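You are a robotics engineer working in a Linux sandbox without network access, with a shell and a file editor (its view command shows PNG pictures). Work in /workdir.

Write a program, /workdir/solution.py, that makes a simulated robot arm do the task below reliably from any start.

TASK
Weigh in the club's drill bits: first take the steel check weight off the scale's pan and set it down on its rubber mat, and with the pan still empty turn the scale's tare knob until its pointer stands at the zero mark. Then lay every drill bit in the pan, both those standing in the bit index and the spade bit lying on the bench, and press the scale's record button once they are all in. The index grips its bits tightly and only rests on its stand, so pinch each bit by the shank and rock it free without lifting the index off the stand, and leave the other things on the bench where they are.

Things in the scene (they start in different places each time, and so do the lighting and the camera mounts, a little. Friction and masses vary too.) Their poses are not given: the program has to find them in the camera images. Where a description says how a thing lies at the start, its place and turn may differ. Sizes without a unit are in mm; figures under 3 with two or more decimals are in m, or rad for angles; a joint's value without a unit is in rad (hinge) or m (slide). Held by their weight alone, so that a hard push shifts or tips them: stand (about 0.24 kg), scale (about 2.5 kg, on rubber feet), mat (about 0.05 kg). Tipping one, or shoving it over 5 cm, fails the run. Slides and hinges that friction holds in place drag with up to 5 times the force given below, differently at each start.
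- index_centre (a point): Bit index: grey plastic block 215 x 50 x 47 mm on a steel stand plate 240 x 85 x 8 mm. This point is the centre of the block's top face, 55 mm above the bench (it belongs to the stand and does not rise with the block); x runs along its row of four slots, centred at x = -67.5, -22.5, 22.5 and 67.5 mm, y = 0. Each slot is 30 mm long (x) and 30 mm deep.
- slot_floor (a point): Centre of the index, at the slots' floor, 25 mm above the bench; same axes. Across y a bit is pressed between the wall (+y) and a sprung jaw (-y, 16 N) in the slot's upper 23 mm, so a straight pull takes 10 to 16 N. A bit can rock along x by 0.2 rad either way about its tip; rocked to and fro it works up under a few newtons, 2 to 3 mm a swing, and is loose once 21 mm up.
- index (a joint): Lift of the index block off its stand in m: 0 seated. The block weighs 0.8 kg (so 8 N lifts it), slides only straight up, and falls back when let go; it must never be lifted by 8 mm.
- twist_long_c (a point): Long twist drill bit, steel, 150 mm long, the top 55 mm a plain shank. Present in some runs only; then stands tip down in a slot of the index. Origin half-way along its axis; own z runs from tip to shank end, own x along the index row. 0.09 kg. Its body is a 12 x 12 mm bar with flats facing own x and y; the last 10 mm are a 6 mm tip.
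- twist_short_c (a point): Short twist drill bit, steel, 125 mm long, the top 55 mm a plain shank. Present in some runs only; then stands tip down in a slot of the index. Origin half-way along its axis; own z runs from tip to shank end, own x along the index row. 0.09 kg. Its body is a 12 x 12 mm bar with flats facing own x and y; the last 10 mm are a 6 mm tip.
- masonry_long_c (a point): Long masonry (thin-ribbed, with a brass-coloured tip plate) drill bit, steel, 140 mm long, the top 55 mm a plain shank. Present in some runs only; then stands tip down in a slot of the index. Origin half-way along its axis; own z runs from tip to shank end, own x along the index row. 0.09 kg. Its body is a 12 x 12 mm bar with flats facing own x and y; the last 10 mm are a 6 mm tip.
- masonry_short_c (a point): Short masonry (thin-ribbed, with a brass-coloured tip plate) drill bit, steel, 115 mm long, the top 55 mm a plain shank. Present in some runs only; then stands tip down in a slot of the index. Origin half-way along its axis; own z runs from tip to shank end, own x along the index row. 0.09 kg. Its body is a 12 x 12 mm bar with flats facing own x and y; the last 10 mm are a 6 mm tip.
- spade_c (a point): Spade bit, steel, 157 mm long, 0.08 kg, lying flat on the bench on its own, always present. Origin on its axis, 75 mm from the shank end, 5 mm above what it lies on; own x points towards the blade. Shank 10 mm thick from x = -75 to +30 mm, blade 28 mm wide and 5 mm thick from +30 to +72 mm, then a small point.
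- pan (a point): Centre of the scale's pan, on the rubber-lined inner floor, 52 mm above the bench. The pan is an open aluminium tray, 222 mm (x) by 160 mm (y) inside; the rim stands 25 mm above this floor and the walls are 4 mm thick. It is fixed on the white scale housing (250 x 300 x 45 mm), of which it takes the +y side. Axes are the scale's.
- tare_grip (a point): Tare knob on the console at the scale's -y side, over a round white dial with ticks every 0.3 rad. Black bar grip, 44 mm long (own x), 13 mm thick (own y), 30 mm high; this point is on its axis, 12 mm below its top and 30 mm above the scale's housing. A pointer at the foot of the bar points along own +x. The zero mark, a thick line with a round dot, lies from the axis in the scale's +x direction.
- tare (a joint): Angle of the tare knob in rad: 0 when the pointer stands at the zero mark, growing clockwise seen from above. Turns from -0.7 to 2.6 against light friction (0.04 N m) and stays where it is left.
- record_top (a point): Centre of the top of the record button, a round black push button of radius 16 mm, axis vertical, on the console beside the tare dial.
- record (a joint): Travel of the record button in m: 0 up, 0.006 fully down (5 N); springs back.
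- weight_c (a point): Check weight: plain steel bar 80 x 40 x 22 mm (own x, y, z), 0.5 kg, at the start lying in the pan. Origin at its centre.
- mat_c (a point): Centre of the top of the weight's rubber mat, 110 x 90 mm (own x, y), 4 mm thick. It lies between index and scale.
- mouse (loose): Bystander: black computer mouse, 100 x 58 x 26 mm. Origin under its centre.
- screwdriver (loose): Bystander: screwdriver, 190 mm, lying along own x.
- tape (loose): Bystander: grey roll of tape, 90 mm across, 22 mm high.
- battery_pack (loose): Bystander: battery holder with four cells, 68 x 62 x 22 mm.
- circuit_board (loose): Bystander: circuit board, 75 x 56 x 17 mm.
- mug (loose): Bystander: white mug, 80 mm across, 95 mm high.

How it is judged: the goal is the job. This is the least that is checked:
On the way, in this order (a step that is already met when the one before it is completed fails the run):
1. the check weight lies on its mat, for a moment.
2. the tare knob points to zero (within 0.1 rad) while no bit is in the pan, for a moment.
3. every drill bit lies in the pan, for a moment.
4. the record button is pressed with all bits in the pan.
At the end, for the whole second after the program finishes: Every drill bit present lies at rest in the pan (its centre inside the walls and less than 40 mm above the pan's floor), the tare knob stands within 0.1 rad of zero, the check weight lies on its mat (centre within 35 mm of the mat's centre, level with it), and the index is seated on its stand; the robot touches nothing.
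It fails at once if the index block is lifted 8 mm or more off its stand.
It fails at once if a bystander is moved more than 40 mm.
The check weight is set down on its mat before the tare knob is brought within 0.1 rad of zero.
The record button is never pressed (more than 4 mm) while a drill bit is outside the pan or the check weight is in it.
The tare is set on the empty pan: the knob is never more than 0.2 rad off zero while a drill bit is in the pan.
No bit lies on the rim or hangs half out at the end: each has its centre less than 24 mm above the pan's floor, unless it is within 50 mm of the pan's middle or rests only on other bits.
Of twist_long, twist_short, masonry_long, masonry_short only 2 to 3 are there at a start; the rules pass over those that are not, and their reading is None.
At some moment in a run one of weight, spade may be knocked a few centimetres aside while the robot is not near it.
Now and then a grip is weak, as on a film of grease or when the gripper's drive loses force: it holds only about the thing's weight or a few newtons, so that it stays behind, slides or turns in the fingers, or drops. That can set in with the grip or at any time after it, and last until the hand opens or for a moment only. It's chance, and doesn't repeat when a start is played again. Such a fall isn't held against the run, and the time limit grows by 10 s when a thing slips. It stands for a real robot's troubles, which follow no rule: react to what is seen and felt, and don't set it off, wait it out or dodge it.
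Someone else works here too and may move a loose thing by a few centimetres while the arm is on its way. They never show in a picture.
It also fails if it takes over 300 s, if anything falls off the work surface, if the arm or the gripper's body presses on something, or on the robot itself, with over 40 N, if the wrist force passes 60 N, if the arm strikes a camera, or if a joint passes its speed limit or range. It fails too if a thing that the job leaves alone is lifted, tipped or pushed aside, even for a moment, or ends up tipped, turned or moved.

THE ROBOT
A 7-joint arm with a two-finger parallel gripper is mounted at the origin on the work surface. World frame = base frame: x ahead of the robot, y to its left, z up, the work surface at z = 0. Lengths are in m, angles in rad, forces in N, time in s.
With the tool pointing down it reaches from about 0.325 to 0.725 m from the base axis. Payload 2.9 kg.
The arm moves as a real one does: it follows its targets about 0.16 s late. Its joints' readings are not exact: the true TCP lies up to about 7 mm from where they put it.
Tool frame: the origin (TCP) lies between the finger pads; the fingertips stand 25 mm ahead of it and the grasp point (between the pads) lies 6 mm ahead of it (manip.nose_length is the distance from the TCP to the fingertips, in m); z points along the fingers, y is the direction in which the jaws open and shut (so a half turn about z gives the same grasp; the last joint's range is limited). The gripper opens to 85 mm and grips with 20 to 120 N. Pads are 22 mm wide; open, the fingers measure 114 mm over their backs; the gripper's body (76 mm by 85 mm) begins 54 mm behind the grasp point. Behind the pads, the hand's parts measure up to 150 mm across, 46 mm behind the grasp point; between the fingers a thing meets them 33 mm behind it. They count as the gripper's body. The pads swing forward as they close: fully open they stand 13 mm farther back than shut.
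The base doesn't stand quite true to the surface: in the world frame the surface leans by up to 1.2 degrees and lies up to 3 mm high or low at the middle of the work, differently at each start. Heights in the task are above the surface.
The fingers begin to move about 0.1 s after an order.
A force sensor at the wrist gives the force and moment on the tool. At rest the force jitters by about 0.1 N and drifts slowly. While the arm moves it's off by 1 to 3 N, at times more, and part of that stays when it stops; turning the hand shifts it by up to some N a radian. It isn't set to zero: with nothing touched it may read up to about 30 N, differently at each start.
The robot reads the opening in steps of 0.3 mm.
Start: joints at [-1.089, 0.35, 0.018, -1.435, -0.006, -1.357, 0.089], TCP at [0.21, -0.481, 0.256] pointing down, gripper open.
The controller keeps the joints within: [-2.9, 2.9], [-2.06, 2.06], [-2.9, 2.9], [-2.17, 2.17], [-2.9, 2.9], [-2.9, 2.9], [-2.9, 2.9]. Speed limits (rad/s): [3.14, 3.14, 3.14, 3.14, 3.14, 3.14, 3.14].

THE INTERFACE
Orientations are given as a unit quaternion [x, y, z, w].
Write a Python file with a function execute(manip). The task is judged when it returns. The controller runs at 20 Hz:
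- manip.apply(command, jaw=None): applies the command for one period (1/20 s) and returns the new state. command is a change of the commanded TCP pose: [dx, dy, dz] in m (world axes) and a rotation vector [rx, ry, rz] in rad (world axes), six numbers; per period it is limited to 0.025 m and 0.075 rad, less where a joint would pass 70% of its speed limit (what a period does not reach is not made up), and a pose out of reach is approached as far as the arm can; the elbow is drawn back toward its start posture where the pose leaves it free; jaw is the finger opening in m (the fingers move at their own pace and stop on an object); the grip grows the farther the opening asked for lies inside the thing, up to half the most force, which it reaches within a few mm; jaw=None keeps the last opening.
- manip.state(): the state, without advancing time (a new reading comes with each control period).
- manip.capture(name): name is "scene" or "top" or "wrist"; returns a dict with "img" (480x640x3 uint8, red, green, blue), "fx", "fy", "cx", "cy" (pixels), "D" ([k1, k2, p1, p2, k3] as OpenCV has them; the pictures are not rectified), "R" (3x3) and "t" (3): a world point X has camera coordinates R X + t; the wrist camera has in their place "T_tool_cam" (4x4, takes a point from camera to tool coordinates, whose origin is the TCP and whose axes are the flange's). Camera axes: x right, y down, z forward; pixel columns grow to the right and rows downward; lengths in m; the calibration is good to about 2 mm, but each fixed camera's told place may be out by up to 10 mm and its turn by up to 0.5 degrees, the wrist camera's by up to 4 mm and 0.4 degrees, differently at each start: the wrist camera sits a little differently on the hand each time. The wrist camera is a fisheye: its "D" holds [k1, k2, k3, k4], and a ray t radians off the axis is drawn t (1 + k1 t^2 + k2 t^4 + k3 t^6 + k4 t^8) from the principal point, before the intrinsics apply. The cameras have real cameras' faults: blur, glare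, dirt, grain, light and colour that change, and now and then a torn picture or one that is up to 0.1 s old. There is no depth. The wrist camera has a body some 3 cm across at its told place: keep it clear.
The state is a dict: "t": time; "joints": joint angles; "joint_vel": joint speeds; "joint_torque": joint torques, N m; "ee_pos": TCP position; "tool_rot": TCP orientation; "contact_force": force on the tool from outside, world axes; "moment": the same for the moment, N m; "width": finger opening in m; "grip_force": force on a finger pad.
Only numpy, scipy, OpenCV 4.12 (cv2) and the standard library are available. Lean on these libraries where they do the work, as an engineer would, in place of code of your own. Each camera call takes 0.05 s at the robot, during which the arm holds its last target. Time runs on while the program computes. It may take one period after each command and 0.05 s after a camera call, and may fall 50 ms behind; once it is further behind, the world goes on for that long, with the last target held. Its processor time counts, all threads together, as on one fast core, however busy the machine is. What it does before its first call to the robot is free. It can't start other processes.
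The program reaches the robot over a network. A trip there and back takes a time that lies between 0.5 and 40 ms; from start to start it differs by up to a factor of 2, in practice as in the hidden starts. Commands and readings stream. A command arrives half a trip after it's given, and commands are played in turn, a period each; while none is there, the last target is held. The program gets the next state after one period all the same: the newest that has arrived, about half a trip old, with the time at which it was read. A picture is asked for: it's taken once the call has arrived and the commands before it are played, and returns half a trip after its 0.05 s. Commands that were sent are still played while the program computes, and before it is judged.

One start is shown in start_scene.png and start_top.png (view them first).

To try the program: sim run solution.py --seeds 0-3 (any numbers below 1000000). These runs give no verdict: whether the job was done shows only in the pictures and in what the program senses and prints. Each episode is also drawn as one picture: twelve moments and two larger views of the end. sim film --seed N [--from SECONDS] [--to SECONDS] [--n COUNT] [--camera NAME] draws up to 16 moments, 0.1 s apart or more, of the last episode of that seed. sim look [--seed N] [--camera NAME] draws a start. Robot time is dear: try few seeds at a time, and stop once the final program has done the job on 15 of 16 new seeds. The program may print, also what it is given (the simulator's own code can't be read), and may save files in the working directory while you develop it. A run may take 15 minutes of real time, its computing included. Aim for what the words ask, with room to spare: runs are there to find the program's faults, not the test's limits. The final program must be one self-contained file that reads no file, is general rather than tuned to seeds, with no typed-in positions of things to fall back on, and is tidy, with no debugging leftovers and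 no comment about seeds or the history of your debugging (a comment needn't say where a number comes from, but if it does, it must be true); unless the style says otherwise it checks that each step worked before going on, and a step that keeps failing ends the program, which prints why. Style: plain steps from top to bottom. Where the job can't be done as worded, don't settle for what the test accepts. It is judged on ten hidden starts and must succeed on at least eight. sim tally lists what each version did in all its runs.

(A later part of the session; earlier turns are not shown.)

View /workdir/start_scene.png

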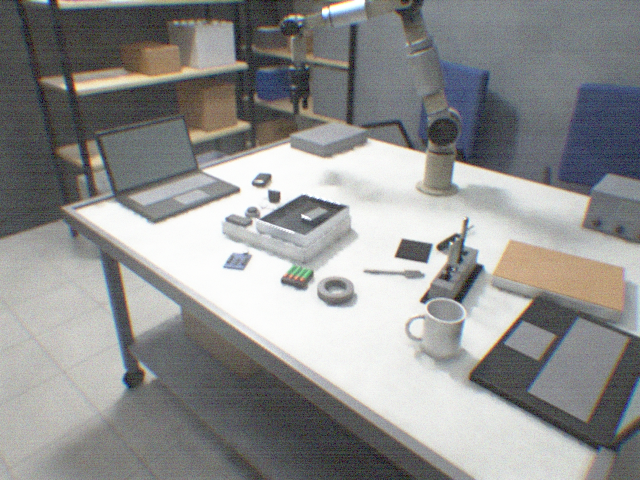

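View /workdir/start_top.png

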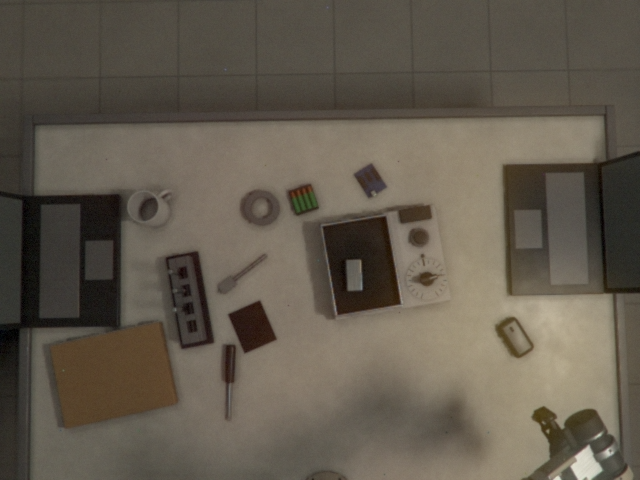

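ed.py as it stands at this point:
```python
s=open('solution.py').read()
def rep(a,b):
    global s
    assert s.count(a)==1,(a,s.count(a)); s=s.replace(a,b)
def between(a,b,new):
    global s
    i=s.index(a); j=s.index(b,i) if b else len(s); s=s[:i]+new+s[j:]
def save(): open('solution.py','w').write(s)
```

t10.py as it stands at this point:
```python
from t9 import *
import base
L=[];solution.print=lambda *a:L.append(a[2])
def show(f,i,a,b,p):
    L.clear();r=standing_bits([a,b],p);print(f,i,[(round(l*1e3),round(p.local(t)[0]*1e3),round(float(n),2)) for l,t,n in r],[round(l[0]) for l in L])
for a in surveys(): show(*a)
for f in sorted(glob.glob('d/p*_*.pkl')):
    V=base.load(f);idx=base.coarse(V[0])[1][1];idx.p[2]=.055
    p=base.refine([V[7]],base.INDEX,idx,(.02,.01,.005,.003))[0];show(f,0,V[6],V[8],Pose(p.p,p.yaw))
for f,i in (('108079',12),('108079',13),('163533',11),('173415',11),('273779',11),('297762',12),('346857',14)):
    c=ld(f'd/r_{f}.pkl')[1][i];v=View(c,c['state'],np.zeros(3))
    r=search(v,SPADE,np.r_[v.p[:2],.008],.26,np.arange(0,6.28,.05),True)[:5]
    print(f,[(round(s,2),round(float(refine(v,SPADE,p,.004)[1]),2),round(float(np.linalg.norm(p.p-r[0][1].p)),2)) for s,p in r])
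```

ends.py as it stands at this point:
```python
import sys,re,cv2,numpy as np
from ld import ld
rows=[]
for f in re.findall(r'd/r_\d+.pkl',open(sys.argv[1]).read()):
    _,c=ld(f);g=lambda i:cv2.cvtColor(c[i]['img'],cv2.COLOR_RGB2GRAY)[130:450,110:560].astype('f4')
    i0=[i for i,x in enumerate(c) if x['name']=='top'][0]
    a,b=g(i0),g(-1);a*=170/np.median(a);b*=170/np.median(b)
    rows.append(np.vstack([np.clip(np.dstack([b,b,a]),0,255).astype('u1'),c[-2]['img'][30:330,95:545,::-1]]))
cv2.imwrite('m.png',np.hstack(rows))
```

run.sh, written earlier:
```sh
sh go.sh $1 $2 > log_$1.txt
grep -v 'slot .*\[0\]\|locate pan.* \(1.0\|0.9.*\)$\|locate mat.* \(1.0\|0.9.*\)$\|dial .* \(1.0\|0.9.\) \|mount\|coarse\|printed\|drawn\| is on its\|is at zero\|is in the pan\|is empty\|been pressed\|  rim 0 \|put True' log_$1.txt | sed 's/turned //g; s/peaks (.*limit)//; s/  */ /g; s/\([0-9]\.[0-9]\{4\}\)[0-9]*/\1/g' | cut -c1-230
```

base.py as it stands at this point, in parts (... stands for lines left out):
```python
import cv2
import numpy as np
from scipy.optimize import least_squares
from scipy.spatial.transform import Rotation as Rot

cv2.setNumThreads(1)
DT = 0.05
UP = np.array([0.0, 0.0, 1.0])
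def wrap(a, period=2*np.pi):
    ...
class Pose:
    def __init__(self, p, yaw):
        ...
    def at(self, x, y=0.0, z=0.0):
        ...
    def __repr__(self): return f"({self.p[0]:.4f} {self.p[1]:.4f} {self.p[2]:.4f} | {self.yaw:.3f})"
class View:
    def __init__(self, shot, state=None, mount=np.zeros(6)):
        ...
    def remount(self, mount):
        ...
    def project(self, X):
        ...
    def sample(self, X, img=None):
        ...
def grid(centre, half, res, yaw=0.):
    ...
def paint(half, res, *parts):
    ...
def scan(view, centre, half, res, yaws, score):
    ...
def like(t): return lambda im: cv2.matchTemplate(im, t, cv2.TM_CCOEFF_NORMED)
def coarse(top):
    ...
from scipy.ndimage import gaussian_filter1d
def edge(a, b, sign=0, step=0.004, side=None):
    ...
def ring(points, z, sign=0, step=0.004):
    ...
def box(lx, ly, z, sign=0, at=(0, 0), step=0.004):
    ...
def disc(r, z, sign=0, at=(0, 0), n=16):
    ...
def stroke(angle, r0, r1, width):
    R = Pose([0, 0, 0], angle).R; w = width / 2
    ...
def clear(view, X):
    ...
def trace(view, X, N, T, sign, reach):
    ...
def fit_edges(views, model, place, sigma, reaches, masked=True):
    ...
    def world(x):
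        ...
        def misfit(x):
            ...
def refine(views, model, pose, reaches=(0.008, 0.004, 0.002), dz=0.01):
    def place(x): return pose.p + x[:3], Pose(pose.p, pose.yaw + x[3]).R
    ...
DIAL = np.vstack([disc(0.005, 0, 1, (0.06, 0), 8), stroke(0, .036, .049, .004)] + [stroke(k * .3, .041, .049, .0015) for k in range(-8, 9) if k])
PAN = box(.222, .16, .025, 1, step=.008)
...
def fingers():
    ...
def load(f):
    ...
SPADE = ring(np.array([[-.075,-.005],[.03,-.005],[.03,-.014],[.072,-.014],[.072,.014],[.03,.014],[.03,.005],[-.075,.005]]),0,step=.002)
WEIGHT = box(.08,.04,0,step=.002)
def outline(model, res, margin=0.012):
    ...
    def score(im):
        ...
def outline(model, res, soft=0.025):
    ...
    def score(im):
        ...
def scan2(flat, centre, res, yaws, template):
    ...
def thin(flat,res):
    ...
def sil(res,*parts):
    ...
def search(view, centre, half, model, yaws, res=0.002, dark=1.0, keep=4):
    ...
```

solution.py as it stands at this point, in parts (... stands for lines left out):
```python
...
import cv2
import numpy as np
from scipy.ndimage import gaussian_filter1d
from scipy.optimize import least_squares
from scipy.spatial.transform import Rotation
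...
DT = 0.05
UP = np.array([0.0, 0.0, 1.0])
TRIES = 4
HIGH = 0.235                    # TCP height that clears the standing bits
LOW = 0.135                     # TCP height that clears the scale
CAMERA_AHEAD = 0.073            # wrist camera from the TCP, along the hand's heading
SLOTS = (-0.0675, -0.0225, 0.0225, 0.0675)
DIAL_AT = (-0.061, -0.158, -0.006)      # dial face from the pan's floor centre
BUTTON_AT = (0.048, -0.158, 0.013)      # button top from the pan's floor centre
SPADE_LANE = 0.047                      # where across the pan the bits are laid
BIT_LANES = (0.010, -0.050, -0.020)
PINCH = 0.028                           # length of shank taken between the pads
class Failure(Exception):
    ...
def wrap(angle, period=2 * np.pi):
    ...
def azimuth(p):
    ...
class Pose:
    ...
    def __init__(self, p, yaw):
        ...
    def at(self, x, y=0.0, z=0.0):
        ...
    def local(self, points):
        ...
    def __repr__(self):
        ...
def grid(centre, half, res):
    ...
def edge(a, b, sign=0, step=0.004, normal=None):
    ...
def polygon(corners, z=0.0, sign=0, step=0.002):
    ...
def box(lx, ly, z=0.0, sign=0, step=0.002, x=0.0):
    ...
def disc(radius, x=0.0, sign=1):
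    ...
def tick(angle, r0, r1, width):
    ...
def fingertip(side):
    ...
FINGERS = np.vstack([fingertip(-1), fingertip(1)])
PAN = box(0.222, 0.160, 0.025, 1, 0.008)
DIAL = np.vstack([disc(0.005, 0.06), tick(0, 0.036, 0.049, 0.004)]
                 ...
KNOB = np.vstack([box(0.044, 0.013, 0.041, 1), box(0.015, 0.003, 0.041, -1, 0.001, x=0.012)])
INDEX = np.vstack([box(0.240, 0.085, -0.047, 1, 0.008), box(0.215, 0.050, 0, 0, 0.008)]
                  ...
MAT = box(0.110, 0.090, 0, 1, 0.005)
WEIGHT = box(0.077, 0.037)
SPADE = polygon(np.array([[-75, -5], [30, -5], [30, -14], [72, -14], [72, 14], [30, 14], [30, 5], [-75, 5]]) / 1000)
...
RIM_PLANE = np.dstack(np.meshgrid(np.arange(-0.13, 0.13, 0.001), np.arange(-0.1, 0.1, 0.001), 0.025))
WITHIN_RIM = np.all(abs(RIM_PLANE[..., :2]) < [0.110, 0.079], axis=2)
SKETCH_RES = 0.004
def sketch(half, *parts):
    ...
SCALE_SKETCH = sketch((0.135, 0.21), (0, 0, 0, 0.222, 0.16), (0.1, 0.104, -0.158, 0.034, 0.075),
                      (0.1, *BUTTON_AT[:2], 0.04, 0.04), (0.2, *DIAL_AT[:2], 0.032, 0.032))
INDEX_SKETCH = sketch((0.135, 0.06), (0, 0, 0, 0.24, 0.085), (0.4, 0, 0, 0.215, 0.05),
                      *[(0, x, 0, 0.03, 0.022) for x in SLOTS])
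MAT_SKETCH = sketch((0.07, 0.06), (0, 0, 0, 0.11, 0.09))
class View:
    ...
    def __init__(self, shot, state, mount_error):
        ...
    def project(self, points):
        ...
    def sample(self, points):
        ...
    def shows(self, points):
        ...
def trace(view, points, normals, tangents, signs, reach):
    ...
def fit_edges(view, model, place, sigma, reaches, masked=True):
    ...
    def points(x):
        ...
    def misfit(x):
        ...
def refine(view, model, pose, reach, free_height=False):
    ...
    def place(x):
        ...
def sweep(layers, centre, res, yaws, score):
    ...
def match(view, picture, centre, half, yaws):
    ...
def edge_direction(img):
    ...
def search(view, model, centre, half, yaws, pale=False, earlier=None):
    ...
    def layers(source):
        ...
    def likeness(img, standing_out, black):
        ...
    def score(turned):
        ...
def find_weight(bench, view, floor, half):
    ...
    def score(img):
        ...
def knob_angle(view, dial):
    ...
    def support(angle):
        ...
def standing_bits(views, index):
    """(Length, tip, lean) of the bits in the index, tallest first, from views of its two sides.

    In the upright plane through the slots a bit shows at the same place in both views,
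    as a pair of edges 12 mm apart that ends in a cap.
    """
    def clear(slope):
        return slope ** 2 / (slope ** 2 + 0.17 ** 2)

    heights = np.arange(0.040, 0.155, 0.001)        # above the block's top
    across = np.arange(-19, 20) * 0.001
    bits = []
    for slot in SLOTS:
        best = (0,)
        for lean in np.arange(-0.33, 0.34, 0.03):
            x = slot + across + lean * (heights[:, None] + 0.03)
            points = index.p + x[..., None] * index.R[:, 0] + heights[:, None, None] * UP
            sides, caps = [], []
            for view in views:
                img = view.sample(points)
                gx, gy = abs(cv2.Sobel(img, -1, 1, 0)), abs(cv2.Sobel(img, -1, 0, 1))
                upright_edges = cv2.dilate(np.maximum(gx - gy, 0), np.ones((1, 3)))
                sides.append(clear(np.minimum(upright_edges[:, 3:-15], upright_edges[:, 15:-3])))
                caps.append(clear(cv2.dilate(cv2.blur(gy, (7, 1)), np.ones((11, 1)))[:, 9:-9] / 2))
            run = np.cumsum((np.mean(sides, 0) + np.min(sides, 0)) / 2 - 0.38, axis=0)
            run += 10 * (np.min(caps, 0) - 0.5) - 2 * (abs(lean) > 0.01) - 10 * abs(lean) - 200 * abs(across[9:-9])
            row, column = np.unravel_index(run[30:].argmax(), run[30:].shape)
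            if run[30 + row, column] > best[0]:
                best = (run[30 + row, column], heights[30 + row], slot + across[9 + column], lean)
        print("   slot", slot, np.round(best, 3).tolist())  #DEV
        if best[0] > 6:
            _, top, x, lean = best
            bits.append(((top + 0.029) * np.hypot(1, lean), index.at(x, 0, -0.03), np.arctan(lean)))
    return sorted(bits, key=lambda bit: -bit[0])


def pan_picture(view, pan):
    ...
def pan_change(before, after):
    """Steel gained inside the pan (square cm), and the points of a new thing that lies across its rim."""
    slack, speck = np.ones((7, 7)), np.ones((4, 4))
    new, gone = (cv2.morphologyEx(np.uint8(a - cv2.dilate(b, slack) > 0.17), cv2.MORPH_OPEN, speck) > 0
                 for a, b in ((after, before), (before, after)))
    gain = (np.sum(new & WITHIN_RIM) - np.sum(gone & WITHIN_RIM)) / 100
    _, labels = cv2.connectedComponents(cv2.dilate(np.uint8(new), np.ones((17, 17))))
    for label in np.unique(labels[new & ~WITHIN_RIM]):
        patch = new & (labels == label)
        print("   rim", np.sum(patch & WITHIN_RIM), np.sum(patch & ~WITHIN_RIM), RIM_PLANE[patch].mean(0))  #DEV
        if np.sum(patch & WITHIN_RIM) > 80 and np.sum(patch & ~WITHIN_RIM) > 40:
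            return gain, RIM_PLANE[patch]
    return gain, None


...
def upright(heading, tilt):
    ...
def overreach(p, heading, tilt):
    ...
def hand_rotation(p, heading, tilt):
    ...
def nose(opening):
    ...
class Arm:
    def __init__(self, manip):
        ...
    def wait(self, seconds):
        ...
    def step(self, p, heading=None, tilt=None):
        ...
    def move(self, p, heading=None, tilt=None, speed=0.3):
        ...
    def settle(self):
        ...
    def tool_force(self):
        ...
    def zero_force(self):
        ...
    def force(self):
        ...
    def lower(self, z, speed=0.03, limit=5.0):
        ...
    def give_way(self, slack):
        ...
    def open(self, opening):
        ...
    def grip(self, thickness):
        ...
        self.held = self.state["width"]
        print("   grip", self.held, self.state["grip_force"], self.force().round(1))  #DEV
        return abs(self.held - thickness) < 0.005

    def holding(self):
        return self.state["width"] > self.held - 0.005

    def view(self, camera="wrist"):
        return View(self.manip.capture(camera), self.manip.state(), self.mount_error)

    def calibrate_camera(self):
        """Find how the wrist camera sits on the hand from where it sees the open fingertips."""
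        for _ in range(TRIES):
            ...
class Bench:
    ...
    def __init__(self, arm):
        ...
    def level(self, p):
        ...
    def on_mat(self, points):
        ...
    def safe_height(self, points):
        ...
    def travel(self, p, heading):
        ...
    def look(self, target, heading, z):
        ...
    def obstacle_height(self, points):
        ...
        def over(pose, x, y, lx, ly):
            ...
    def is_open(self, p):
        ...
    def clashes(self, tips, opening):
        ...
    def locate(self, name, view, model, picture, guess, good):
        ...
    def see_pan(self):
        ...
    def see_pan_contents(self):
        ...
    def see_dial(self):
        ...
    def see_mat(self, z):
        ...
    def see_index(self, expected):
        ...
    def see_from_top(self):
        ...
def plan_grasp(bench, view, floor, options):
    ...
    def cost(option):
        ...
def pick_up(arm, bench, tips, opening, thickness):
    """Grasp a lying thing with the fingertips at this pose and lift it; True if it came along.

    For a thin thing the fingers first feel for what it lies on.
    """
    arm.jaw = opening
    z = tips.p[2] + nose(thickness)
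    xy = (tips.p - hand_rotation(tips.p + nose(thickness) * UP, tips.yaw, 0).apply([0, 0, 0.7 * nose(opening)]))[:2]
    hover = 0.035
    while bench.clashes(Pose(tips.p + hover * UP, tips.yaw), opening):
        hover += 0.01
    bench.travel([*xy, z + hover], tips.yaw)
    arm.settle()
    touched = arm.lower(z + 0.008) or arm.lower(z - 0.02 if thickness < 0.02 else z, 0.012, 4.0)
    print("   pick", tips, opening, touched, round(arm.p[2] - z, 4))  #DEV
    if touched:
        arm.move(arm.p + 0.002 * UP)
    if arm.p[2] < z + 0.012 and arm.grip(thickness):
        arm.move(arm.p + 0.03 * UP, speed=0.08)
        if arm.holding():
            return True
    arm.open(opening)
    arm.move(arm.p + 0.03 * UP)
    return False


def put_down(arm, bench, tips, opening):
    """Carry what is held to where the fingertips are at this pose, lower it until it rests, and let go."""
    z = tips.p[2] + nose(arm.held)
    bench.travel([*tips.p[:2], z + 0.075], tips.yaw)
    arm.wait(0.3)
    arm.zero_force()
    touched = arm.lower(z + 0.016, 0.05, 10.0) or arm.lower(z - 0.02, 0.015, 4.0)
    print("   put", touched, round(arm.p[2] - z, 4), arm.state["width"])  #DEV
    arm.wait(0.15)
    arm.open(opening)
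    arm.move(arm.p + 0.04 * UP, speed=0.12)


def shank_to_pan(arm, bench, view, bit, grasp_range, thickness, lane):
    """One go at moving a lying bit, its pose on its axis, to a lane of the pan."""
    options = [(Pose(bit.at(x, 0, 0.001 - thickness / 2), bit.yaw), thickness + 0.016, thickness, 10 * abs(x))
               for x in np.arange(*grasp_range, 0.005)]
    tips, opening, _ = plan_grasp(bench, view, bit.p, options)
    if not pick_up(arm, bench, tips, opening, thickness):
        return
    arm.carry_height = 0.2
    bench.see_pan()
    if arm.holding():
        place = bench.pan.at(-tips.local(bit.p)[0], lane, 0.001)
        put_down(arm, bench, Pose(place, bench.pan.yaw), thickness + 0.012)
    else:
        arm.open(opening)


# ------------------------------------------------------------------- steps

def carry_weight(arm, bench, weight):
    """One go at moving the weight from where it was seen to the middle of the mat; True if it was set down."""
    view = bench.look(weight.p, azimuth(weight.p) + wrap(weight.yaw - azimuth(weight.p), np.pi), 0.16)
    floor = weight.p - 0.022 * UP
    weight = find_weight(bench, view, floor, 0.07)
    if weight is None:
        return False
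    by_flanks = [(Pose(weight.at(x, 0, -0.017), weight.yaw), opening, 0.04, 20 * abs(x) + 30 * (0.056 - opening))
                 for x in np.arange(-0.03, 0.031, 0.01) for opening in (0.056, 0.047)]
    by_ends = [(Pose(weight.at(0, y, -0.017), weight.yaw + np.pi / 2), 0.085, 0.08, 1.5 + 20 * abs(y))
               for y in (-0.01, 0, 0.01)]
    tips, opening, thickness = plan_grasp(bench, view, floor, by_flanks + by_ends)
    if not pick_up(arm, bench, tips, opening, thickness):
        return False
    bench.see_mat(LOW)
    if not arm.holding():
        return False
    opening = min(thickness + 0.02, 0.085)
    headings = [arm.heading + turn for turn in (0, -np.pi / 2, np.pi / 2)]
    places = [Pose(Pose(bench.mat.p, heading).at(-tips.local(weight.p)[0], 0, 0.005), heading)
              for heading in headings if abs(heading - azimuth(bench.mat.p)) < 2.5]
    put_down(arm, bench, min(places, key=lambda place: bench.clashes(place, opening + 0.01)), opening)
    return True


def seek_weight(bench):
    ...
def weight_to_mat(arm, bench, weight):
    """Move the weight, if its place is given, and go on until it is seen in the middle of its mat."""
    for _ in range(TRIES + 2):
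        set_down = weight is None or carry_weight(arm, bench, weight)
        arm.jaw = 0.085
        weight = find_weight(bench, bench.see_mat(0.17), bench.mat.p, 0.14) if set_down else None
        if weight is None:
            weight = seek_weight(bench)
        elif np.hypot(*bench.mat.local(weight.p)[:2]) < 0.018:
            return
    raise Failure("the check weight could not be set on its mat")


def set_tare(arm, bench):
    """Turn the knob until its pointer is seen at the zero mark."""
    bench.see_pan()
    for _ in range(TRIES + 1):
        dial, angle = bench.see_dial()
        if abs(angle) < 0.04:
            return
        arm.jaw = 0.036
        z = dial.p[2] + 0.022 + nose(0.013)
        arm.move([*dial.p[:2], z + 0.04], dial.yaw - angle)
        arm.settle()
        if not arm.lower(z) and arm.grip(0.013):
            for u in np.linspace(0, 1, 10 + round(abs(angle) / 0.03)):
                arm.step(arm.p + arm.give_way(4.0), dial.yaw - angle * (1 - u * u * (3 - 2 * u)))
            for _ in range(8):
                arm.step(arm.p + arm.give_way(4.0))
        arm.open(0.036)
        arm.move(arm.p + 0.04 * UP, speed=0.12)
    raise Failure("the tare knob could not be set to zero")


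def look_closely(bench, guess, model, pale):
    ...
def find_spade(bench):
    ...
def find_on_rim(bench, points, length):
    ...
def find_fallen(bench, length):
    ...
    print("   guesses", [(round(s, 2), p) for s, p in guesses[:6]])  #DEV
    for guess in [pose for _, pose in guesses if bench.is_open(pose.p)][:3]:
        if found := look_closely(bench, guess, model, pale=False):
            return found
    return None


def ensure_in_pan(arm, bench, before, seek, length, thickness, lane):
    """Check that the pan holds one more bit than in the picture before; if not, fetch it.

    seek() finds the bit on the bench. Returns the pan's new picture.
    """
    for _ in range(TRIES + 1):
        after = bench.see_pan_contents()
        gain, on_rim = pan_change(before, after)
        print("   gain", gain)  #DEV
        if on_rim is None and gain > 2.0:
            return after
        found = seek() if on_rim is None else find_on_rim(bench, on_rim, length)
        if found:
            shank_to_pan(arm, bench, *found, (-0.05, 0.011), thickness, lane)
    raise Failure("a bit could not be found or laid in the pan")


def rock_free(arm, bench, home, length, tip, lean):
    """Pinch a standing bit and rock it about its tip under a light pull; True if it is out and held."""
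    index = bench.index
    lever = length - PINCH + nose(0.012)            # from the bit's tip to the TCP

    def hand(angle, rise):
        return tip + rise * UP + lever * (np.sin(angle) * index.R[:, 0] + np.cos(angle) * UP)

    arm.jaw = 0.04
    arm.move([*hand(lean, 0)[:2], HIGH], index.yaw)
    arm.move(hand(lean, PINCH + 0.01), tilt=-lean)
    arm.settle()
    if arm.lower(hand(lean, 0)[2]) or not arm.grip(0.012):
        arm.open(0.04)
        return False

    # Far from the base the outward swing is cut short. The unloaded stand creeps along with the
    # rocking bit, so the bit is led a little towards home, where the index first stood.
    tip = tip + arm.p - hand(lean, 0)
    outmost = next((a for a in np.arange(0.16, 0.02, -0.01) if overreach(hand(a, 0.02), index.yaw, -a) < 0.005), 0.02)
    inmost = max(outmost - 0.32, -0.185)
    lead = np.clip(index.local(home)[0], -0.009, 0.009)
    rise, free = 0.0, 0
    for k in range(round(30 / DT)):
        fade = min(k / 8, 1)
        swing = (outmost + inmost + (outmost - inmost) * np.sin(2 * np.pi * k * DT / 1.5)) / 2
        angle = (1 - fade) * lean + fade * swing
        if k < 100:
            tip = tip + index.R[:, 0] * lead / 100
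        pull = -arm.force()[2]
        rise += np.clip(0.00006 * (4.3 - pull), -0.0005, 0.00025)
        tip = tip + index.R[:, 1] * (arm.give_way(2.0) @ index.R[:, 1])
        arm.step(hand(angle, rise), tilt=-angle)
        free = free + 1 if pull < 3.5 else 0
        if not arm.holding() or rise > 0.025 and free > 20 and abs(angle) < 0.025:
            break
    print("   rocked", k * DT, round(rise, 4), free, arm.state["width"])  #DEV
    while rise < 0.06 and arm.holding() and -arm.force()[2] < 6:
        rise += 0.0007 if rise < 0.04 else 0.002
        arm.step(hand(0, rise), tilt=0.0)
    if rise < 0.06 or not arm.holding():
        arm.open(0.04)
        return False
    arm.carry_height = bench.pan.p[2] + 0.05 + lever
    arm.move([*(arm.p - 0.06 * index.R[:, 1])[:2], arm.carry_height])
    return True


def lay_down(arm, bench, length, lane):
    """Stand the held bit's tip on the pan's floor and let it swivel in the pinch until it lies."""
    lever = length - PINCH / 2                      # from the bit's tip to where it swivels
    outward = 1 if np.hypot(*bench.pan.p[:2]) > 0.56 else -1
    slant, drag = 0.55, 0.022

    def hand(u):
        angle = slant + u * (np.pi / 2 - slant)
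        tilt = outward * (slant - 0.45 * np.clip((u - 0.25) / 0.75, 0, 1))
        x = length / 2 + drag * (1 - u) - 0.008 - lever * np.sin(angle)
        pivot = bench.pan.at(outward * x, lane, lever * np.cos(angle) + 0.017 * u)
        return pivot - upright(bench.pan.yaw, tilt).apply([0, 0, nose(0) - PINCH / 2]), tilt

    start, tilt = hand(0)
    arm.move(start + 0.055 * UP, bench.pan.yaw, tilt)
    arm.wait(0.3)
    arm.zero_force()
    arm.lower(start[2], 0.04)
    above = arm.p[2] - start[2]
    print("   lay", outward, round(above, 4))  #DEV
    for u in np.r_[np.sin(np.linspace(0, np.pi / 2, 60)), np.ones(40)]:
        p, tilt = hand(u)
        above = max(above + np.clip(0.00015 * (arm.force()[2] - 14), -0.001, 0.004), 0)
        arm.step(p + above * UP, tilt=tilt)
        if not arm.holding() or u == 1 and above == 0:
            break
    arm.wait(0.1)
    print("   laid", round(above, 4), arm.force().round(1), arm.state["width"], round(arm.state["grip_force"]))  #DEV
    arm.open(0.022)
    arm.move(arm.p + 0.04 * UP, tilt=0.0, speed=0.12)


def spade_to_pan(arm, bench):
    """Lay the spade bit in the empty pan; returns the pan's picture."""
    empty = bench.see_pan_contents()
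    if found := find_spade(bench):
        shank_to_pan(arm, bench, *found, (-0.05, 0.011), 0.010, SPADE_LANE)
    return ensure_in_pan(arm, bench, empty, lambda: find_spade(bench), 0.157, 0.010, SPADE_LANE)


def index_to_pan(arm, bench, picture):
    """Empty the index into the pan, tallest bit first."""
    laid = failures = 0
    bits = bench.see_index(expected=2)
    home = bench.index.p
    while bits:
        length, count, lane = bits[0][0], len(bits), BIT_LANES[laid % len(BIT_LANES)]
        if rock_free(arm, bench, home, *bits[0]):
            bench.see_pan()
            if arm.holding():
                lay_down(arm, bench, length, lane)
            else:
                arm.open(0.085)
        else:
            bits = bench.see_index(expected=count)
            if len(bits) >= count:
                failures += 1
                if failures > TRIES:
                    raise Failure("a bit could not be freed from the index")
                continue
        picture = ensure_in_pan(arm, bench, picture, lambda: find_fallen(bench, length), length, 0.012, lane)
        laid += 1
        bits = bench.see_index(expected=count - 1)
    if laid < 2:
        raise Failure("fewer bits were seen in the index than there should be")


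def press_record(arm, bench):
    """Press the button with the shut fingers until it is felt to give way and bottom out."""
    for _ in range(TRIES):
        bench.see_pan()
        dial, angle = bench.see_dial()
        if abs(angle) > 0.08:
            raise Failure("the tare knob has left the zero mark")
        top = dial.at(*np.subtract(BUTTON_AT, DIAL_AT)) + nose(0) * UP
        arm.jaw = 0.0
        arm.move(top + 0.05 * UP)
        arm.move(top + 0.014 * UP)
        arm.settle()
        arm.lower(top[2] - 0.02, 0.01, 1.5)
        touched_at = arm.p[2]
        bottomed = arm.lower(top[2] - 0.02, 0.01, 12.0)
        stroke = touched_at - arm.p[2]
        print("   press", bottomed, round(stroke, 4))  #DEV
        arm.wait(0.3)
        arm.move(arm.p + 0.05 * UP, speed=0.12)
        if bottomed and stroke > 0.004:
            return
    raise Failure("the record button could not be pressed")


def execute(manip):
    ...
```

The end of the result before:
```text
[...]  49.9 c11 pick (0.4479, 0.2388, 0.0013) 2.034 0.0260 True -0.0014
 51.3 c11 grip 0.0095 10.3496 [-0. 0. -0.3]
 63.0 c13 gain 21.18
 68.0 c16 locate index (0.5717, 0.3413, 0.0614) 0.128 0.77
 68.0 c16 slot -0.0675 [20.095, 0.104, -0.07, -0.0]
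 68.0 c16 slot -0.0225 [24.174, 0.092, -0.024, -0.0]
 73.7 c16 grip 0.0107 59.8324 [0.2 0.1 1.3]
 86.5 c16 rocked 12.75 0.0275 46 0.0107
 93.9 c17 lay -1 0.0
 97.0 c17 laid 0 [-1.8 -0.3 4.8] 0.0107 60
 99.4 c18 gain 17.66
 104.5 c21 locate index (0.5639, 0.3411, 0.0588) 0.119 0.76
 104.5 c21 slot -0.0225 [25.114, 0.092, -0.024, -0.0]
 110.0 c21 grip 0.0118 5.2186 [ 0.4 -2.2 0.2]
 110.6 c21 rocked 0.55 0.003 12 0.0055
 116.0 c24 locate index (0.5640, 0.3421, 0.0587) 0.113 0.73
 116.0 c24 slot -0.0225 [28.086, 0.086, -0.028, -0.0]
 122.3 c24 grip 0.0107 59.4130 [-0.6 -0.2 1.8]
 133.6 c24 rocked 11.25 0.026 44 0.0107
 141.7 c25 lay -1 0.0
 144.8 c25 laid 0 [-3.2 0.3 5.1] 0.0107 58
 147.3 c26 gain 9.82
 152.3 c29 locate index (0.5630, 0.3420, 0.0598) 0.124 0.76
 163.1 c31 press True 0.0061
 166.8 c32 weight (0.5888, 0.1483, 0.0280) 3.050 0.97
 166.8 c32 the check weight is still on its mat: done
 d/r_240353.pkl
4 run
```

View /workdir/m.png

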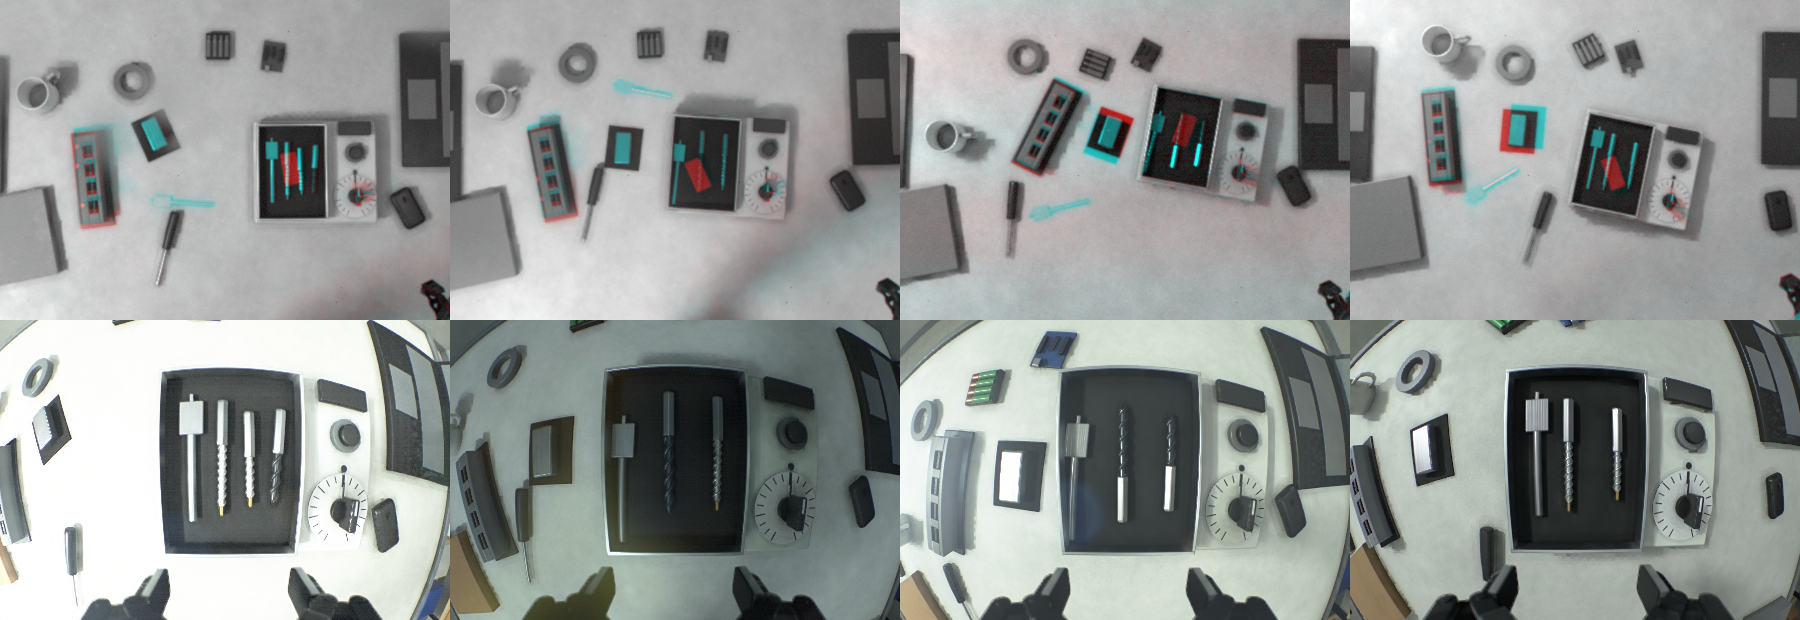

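```bash
cd /workdir; python3 - <<'E'
import ed
from ed import *
rep('''    """Steel gained inside the pan (square cm), and the points of a new thing that lies across its rim."""''','''    """Steel that is new in the pan and gone from it (square cm), and the points of a new thing across its rim."""''')
rep("    gain = (np.sum(new & WITHIN_RIM) - np.sum(gone & WITHIN_RIM)) / 100\n","    areas = np.sum(new & WITHIN_RIM) / 100, np.sum(gone & WITHIN_RIM) / 100\n")
rep("return gain, RIM_PLANE[patch]\n    return gain, None","return *areas, RIM_PLANE[patch]\n    return *areas, None")
between('def shank_to_pan','# ------------------------------------------------------------------- steps','''def shank_to_pan(arm, bench, view, bit, thickness, lane):
    """One go at moving a lying bit to a lane of the pan; True if it was set down there."""
    options = [(Pose(bit.at(x, 0, 0.001 - thickness / 2), bit.yaw), thickness + 0.016, thickness, 10 * abs(x))
               for x in np.arange(-0.05, 0.016, 0.005)]
    tips, opening, _ = plan_grasp(bench, view, bit.p, options)
    if not pick_up(arm, bench, tips, opening, thickness):
        return False
    arm.carry_height = 0.2
    bench.see_pan()
    if not arm.holding():
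        arm.open(opening)
        return False
    place = bench.pan.at(-tips.local(bit.p)[0], lane, 0.001)
    return put_down(arm, bench, Pose(place, bench.pan.yaw), thickness + 0.012)


''')
rep('''    """Carry what is held to where the fingertips are at this pose, lower it until it rests, and let go."""''','''    """Take what is held to where the fingertips are at this pose, lower it until it rests, and let go.

    True if it was still in the hand by then.
    """''')
rep('''    touched = arm.lower(z + 0.016, 0.05, 10.0) or arm.lower(z - 0.02, 0.015, 4.0)
    print("   put", touched, round(arm.p[2] - z, 4), arm.state["width"])  #DEV
    arm.wait(0.15)
    arm.open(opening)
    arm.move(arm.p + 0.04 * UP, speed=0.12)
''','''    if not arm.lower(z + 0.016, 0.05, 10.0):
        arm.lower(z - 0.02, 0.015, 4.0)
    print("   put True", round(arm.p[2] - z, 4), arm.state["width"])  #DEV
    return arm.let_go(opening)
''')
rep('''    def view(self, camera''','''    def let_go(self, opening):
        """Open the fingers and back off upwards; True if they still held something."""
        self.wait(0.15)
        held = self.holding()
        self.open(opening)
        self.move(self.p + 0.04 * UP, tilt=0.0, speed=0.12)
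        return held

    def view(self, camera''')
rep('''    arm.open(opening)
    arm.move(arm.p + 0.03 * UP)
    return False''','''    arm.let_go(opening)
    return False''')
rep('''        arm.open(0.036)
        arm.move(arm.p + 0.04 * UP, speed=0.12)
''','''        arm.let_go(0.036)
''')
rep('''    arm.wait(0.1)
    print("   laid"''','''    print("   laid"''')
rep('''    arm.open(0.022)
    arm.move(arm.p + 0.04 * UP, tilt=0.0, speed=0.12)
''','''    return arm.let_go(0.022)
''')
rep('''swivel in the pinch until it lies."""''','''swivel in the pinch until it lies.

    True if it stayed in the hand all the way down.
    """''')
rep('''    put_down(arm, bench, min(places, key=lambda place: bench.clashes(place, opening + 0.01)), opening)
    return True
''','''    return put_down(arm, bench, min(places, key=lambda place: bench.clashes(place, opening + 0.01)), opening)
''')
between('def ensure_in_pan','def rock_free','''def ensure_in_pan(arm, bench, before, set_down, seek, length, thickness, lane):
    """Check that the pan holds one more bit than in the picture before; if not, fetch it.

    Unless the bit was felt to be set down there, steel that has merely shifted does not count.
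    seek() finds the bit on the bench. Returns the pan's new picture.
    """
    for _ in range(TRIES + 1):
        after = bench.see_pan_contents()
        new, gone, on_rim = pan_change(before, after)
        print("   gain", new, gone, set_down)  #DEV
        if on_rim is None and new - (0 if set_down else gone) > 2.0:
            return after
        found = seek() if on_rim is None else find_on_rim(bench, on_rim, length)
        set_down = found is not None and shank_to_pan(arm, bench, *found, thickness, lane)
    raise Failure("a bit could not be found or laid in the pan")


''')
between('def spade_to_pan','def press_record','''def spade_to_pan(arm, bench):
    """Lay the spade bit in the empty pan; returns the pan's picture."""
    empty = bench.see_pan_contents()
    found = find_spade(bench)
    set_down = found is not None and shank_to_pan(arm, bench, *found, 0.010, SPADE_LANE)
    return ensure_in_pan(arm, bench, empty, set_down, partial(find_spade, bench), 0.157, 0.010, SPADE_LANE)


def index_to_pan(arm, bench, picture):
    """Empty the index into the pan, tallest bit first so that the hand stays clear of the others."""
    bits = bench.see_index(expected=2)
    home, laid, failures, total = bench.index.p, 0, 0, 2
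    while bits:
        length, count, lane = bits[0][0], len(bits), BIT_LANES[laid % len(BIT_LANES)]
        total = max(total, laid + count)
        set_down = False
        if rock_free(arm, bench, home, *bits[0]):
            bench.see_pan()
            set_down = lay_down(arm, bench, length, lane) if arm.holding() else arm.let_go(0.085)
        elif len(bits := bench.see_index(expected=count)) >= count:
            failures += 1
            if failures > TRIES:
                raise Failure("a bit could not be freed from the index")
            continue
        picture = ensure_in_pan(arm, bench, picture, set_down, partial(find_fallen, bench, length), length, 0.012, lane)
        laid += 1
        bits = bench.see_index(expected=total - laid)
    if laid < total:
        raise Failure("a bit that should be in the index is not to be seen")


''')
rep('import cv2\n','from functools import partial\n\nimport cv2\n')
rep("best = (0,)","best = (-np.inf,)")
rep("bits.append(((top + 0.029) * np.hypot(1, lean),","bits.append((max(top + 0.029, 0.112) * np.hypot(1, lean),")
ed.save()
E
python3 t10.py 2>/dev/null | grep "^d/" | sed 's/.*\] \[/[/' | tr -d '[],' | tr ' ' '\n' | sort -n | uniq -c | awk '{printf "%s:%s ",$2,$1}'; echo
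cat f_base.py > fc.py; cat >> fc.py <<'E'
_ld=lay_down;_n=[0]
def lay_down(arm,bench,length,lane):
    _n[0]+=1
    if _n[0]>1: return _ld(arm,bench,length,lane)
    p=bench.pan;o=1 if np.hypot(*p.p[:2])>.56 else -1
    bench.pan=Pose(p.at(-o*.07),p.yaw)
    o2=1 if np.hypot(*bench.pan.p[:2])>.56 else -1
    r=_ld(arm,bench,length,lane);bench.pan=p;return r
FAULTS={'weight':lambda S,st:'carry_weight' in S and 'see_mat' in S and st['ee_pos'][1]>_pany(S)+.14,
 'rim':lambda S,st:'lay_down' in S and S['lay_down'].get('u',0)>.55}
E
sed -i 's/slot .\*\\\[0\\\]/slot .* \\[-/' run.sh; sh run.sh 4-5 fc.py;  python3 ends.py log_4-5.txt
```

```text
-17:32 -16:64 -15:3 -14:4 -13:5 -12:12 -11:3 -10:8 -9:4 -8:8 -7:10 -6:1 -5:2 -4:2 -2:2 9:1 12:1 15:3 16:1 17:4 18:1 19:3 20:2 21:2 22:2 23:3 24:1 25:3 26:2 27:1 28:4 29:3 30:4 31:5 32:3 33:1 34:1 35:1 37:3 39:2 42:3 43:1 44:3 46:1 49:1 54:2 
seed 4: ran (223.07 s, 2.5 s of it while the program computed)
 : {'wrist_N': 17.71, 'joint_speed': 0.41}
 4.0 c2 weight (0.6414, -0.1099, 0.0828) 0.150 0.96
 5.3 c3 weight (0.6422, -0.1103, 0.0828) 0.150 0.96
 10.1 c3 pick (0.6441, -0.1106, 0.0658) 0.160 0.056 False 0.0
 11.5 c3 grip 0.0385 60.8550 [0.4 3.8 6.7]
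 13.4 c3 FAULT weight [0.569 0.048 0.138]
 16.1 c5 weight (0.5607, 0.0139, 0.0825) 3.100 0.25
 18.2 c6 weight (0.5118, 0.1066, 0.0295) 0.300 0.8
 19.4 c7 weight (0.5106, 0.1030, 0.0295) 0.300 0.8
 23.4 c7 pick (0.5130, 0.1037, 0.0125) 0.319 0.056 False 0.0
 24.7 c7 grip 0.0388 61.5528 [0. 0.9 5.2]
 33.6 c9 weight (0.6073, 0.1659, 0.0330) 0.150 0.96
 43.6 c11 grip 0.0116 58.4990 [-2.4 0.7 -6.9]
 55.5 c15 close (0.4207, 0.1453, 0.0090) 1.560 (0.4194, 0.1439, 0.0090) 1.553 0.78 0.92
 63.5 c15 pick (0.4194, 0.1439, 0.0050) 1.553 0.0260 True 0.0027
 64.9 c15 grip 0.0078 58.9944 [ 0.1 0.5 -1.1]
 75.8 c17 gain 18.74 0.0 True
 80.7 c20 locate index (0.4652, 0.3006, 0.0630) 0.182 0.78
 80.8 c20 slot -0.0675 [29.72, 0.099, -0.075, 0.06]
 80.8 c20 slot -0.0225 [42.943, 0.121, -0.022, -0.0]
 80.8 c20 slot 0.0675 [19.799, 0.086, 0.068, -0.0]
 86.9 c20 grip 0.0107 59.9609 [-0.1 -0.8 2.8]
 99.0 c20 rocked 12.0 0.027 37 0.0107
 106.0 c21 lay -1 0.0
 109.0 c21 laid 0 [-2.6 0.6 7.2] 0.0107 59
 111.4 c22 rim 609 216 [-0.0576 0.0113 0.025 ]
 111.4 c22 gain 6.09 0.0 True
 117.1 c23 pick (0.5669, -0.0795, 0.0679) -0.183 0.028 True -0.008
 118.6 c23 grip 0.0107 59.1794 [ 0.2 -0.6 -0.9]
 127.6 c25 gain 5.88 0.0 True
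 132.6 c28 locate index (0.4587, 0.2978, 0.0635) 0.182 0.76
 132.6 c28 slot -0.0675 [23.598, 0.096, -0.073, 0.03]
 132.6 c28 slot 0.0675 [20.904, 0.089, 0.068, -0.0]
 137.3 c28 grip 0.0107 59.6160 [-1.1 1. -0.9]
 149.3 c28 rocked 12.0 0.0255 32 0.0107
 156.7 c29 lay 1 0.0
 159.7 c29 laid 0 [ 4.4 -0.5 4.3] 0.0107 59
 162.0 c30 gain 8.63 0.0 True
 166.9 c33 locate index (0.4561, 0.2963, 0.0643) 0.204 0.78
 167.0 c33 slot 0.0675 [24.369, 0.086, 0.068, -0.0]
 172.4 c33 grip 0.0107 59.5949 [0.1 0.6 1.5]
 185.2 c33 rocked 12.75 0.0271 43 0.0107
 192.7 c34 lay 1 0.0037
 195.7 c34 laid 0 [ 3.9 -0.8 5.5] 0.0107 59
 198.0 c35 gain 8.46 0.0 True
 202.9 c38 locate index (0.4563, 0.2941, 0.0640) 0.216 0.81
 212.8 c40 press True 0.0058
 216.5 c41 weight (0.6072, 0.1659, 0.0337) 0.150 0.96
 216.5 c41 the check weight is still on its mat: done
 d/r_576308.pkl
seed 5: ran (206.25 s, 2.28 s of it while the program computed)
 : {'wrist_N': 21.1, 'joint_speed': 0.48}; upsets: ['spade knocked at 61.9 s']
 3.1 c2 weight (0.4931, -0.1954, 0.0763) 0.250 0.97
 4.3 c3 weight (0.4941, -0.1950, 0.0763) 0.300 0.95
 9.2 c3 pick (0.4936, -0.1945, 0.0593) 0.268 0.056 False 0.0
 10.6 c3 grip 0.0385 59.6394 [1. 1.6 4.3]
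 12.4 c3 FAULT weight [ 0.58 -0.073 0.14 ]
 21.8 c5 weight (0.4597, -0.3297, 0.0756) 2.900 0.32
 23.8 c6 weight (0.6050, -0.0211, 0.0261) 0.050 0.85
 24.9 c7 weight (0.6029, -0.0210, 0.0261) 0.050 0.83
 29.8 c7 pick (0.6037, -0.0216, 0.0091) -1.487 0.085 True 0.0136
 33.7 c8 weight (0.4155, -0.3256, 0.0756) 3.050 0.29
 35.6 c9 weight (0.6015, -0.0217, 0.0261) 0.000 0.83
 36.8 c10 weight (0.6030, -0.0209, 0.0261) 0.050 0.82
 42.2 c10 pick (0.6036, -0.0213, 0.0091) -1.481 0.085 False 0.0
 43.2 c10 grip 0.0785 70.8352 [ 0.9 -0.1 5.5]
 53.5 c12 weight (0.7157, 0.0129, 0.0295) 1.550 0.94
 61.7 c14 grip 0.0116 59.6619 [-0.9 -0.5 -6.2]
 72.0 c18 close (0.6290, 0.1428, 0.0058) 2.280 (0.6193, 0.1386, 0.0058) 2.265 0.8 0.97
 76.9 c18 pick (0.6193, 0.1386, 0.0018) -0.877 0.0260 True 0.0049
 78.4 c18 grip 0.0081 58.5664 [-0.4 -0. -0.6]
 89.5 c20 gain 20.49 0.0 True
 94.8 c23 locate index (0.4431, 0.3025, 0.0647) 0.392 0.74
 94.9 c23 slot -0.0675 [17.145, 0.087, -0.07, -0.0]
 94.9 c23 slot 0.0225 [35.098, 0.097, 0.022, -0.0]
 100.1 c23 grip 0.0107 59.4484 [ 0.4 -0.6 2. ]
 112.9 c23 rocked 12.75 0.0262 43 0.0107
 121.4 c24 lay 1 0.0
 124.4 c24 laid 0 [ 3.5 -0.5 8.1] 0.0107 59
 126.9 c25 rim 787 143 [0.0551 0.0110 0.025 ]
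 126.9 c25 gain 7.87 0.0 True
 133.0 c26 pick (0.5582, -0.2101, 0.0606) -0.092 0.028 True -0.0079
 134.5 c26 grip 0.0110 59.7231 [ 0.1 0.5 -1.1]
 144.2 c28 gain 7.58 0.0 True
 149.6 c31 locate index (0.4355, 0.3002, 0.0656) 0.400 0.76
 149.6 c31 slot -0.0675 [19.076, 0.087, -0.07, -0.0]
 154.4 c31 grip 0.0107 58.8571 [-0.2 -0.7 -2.4]
 167.9 c31 rocked 13.5 0.0269 38 0.0107
 176.1 c32 lay -1 0.0
 179.1 c32 laid 0 [-5.2 0.9 6.1] 0.0107 59
 181.8 c33 gain 9.77 0.0 True
 187.1 c36 locate index (0.4363, 0.3006, 0.0648) 0.400 0.77
 196.6 c38 press True 0.0053
 200.2 c39 weight (0.7157, 0.0124, 0.0295) 1.550 0.95
 200.2 c39 the check weight is still on its mat: done
 d/r_079960.pkl
2 run
```

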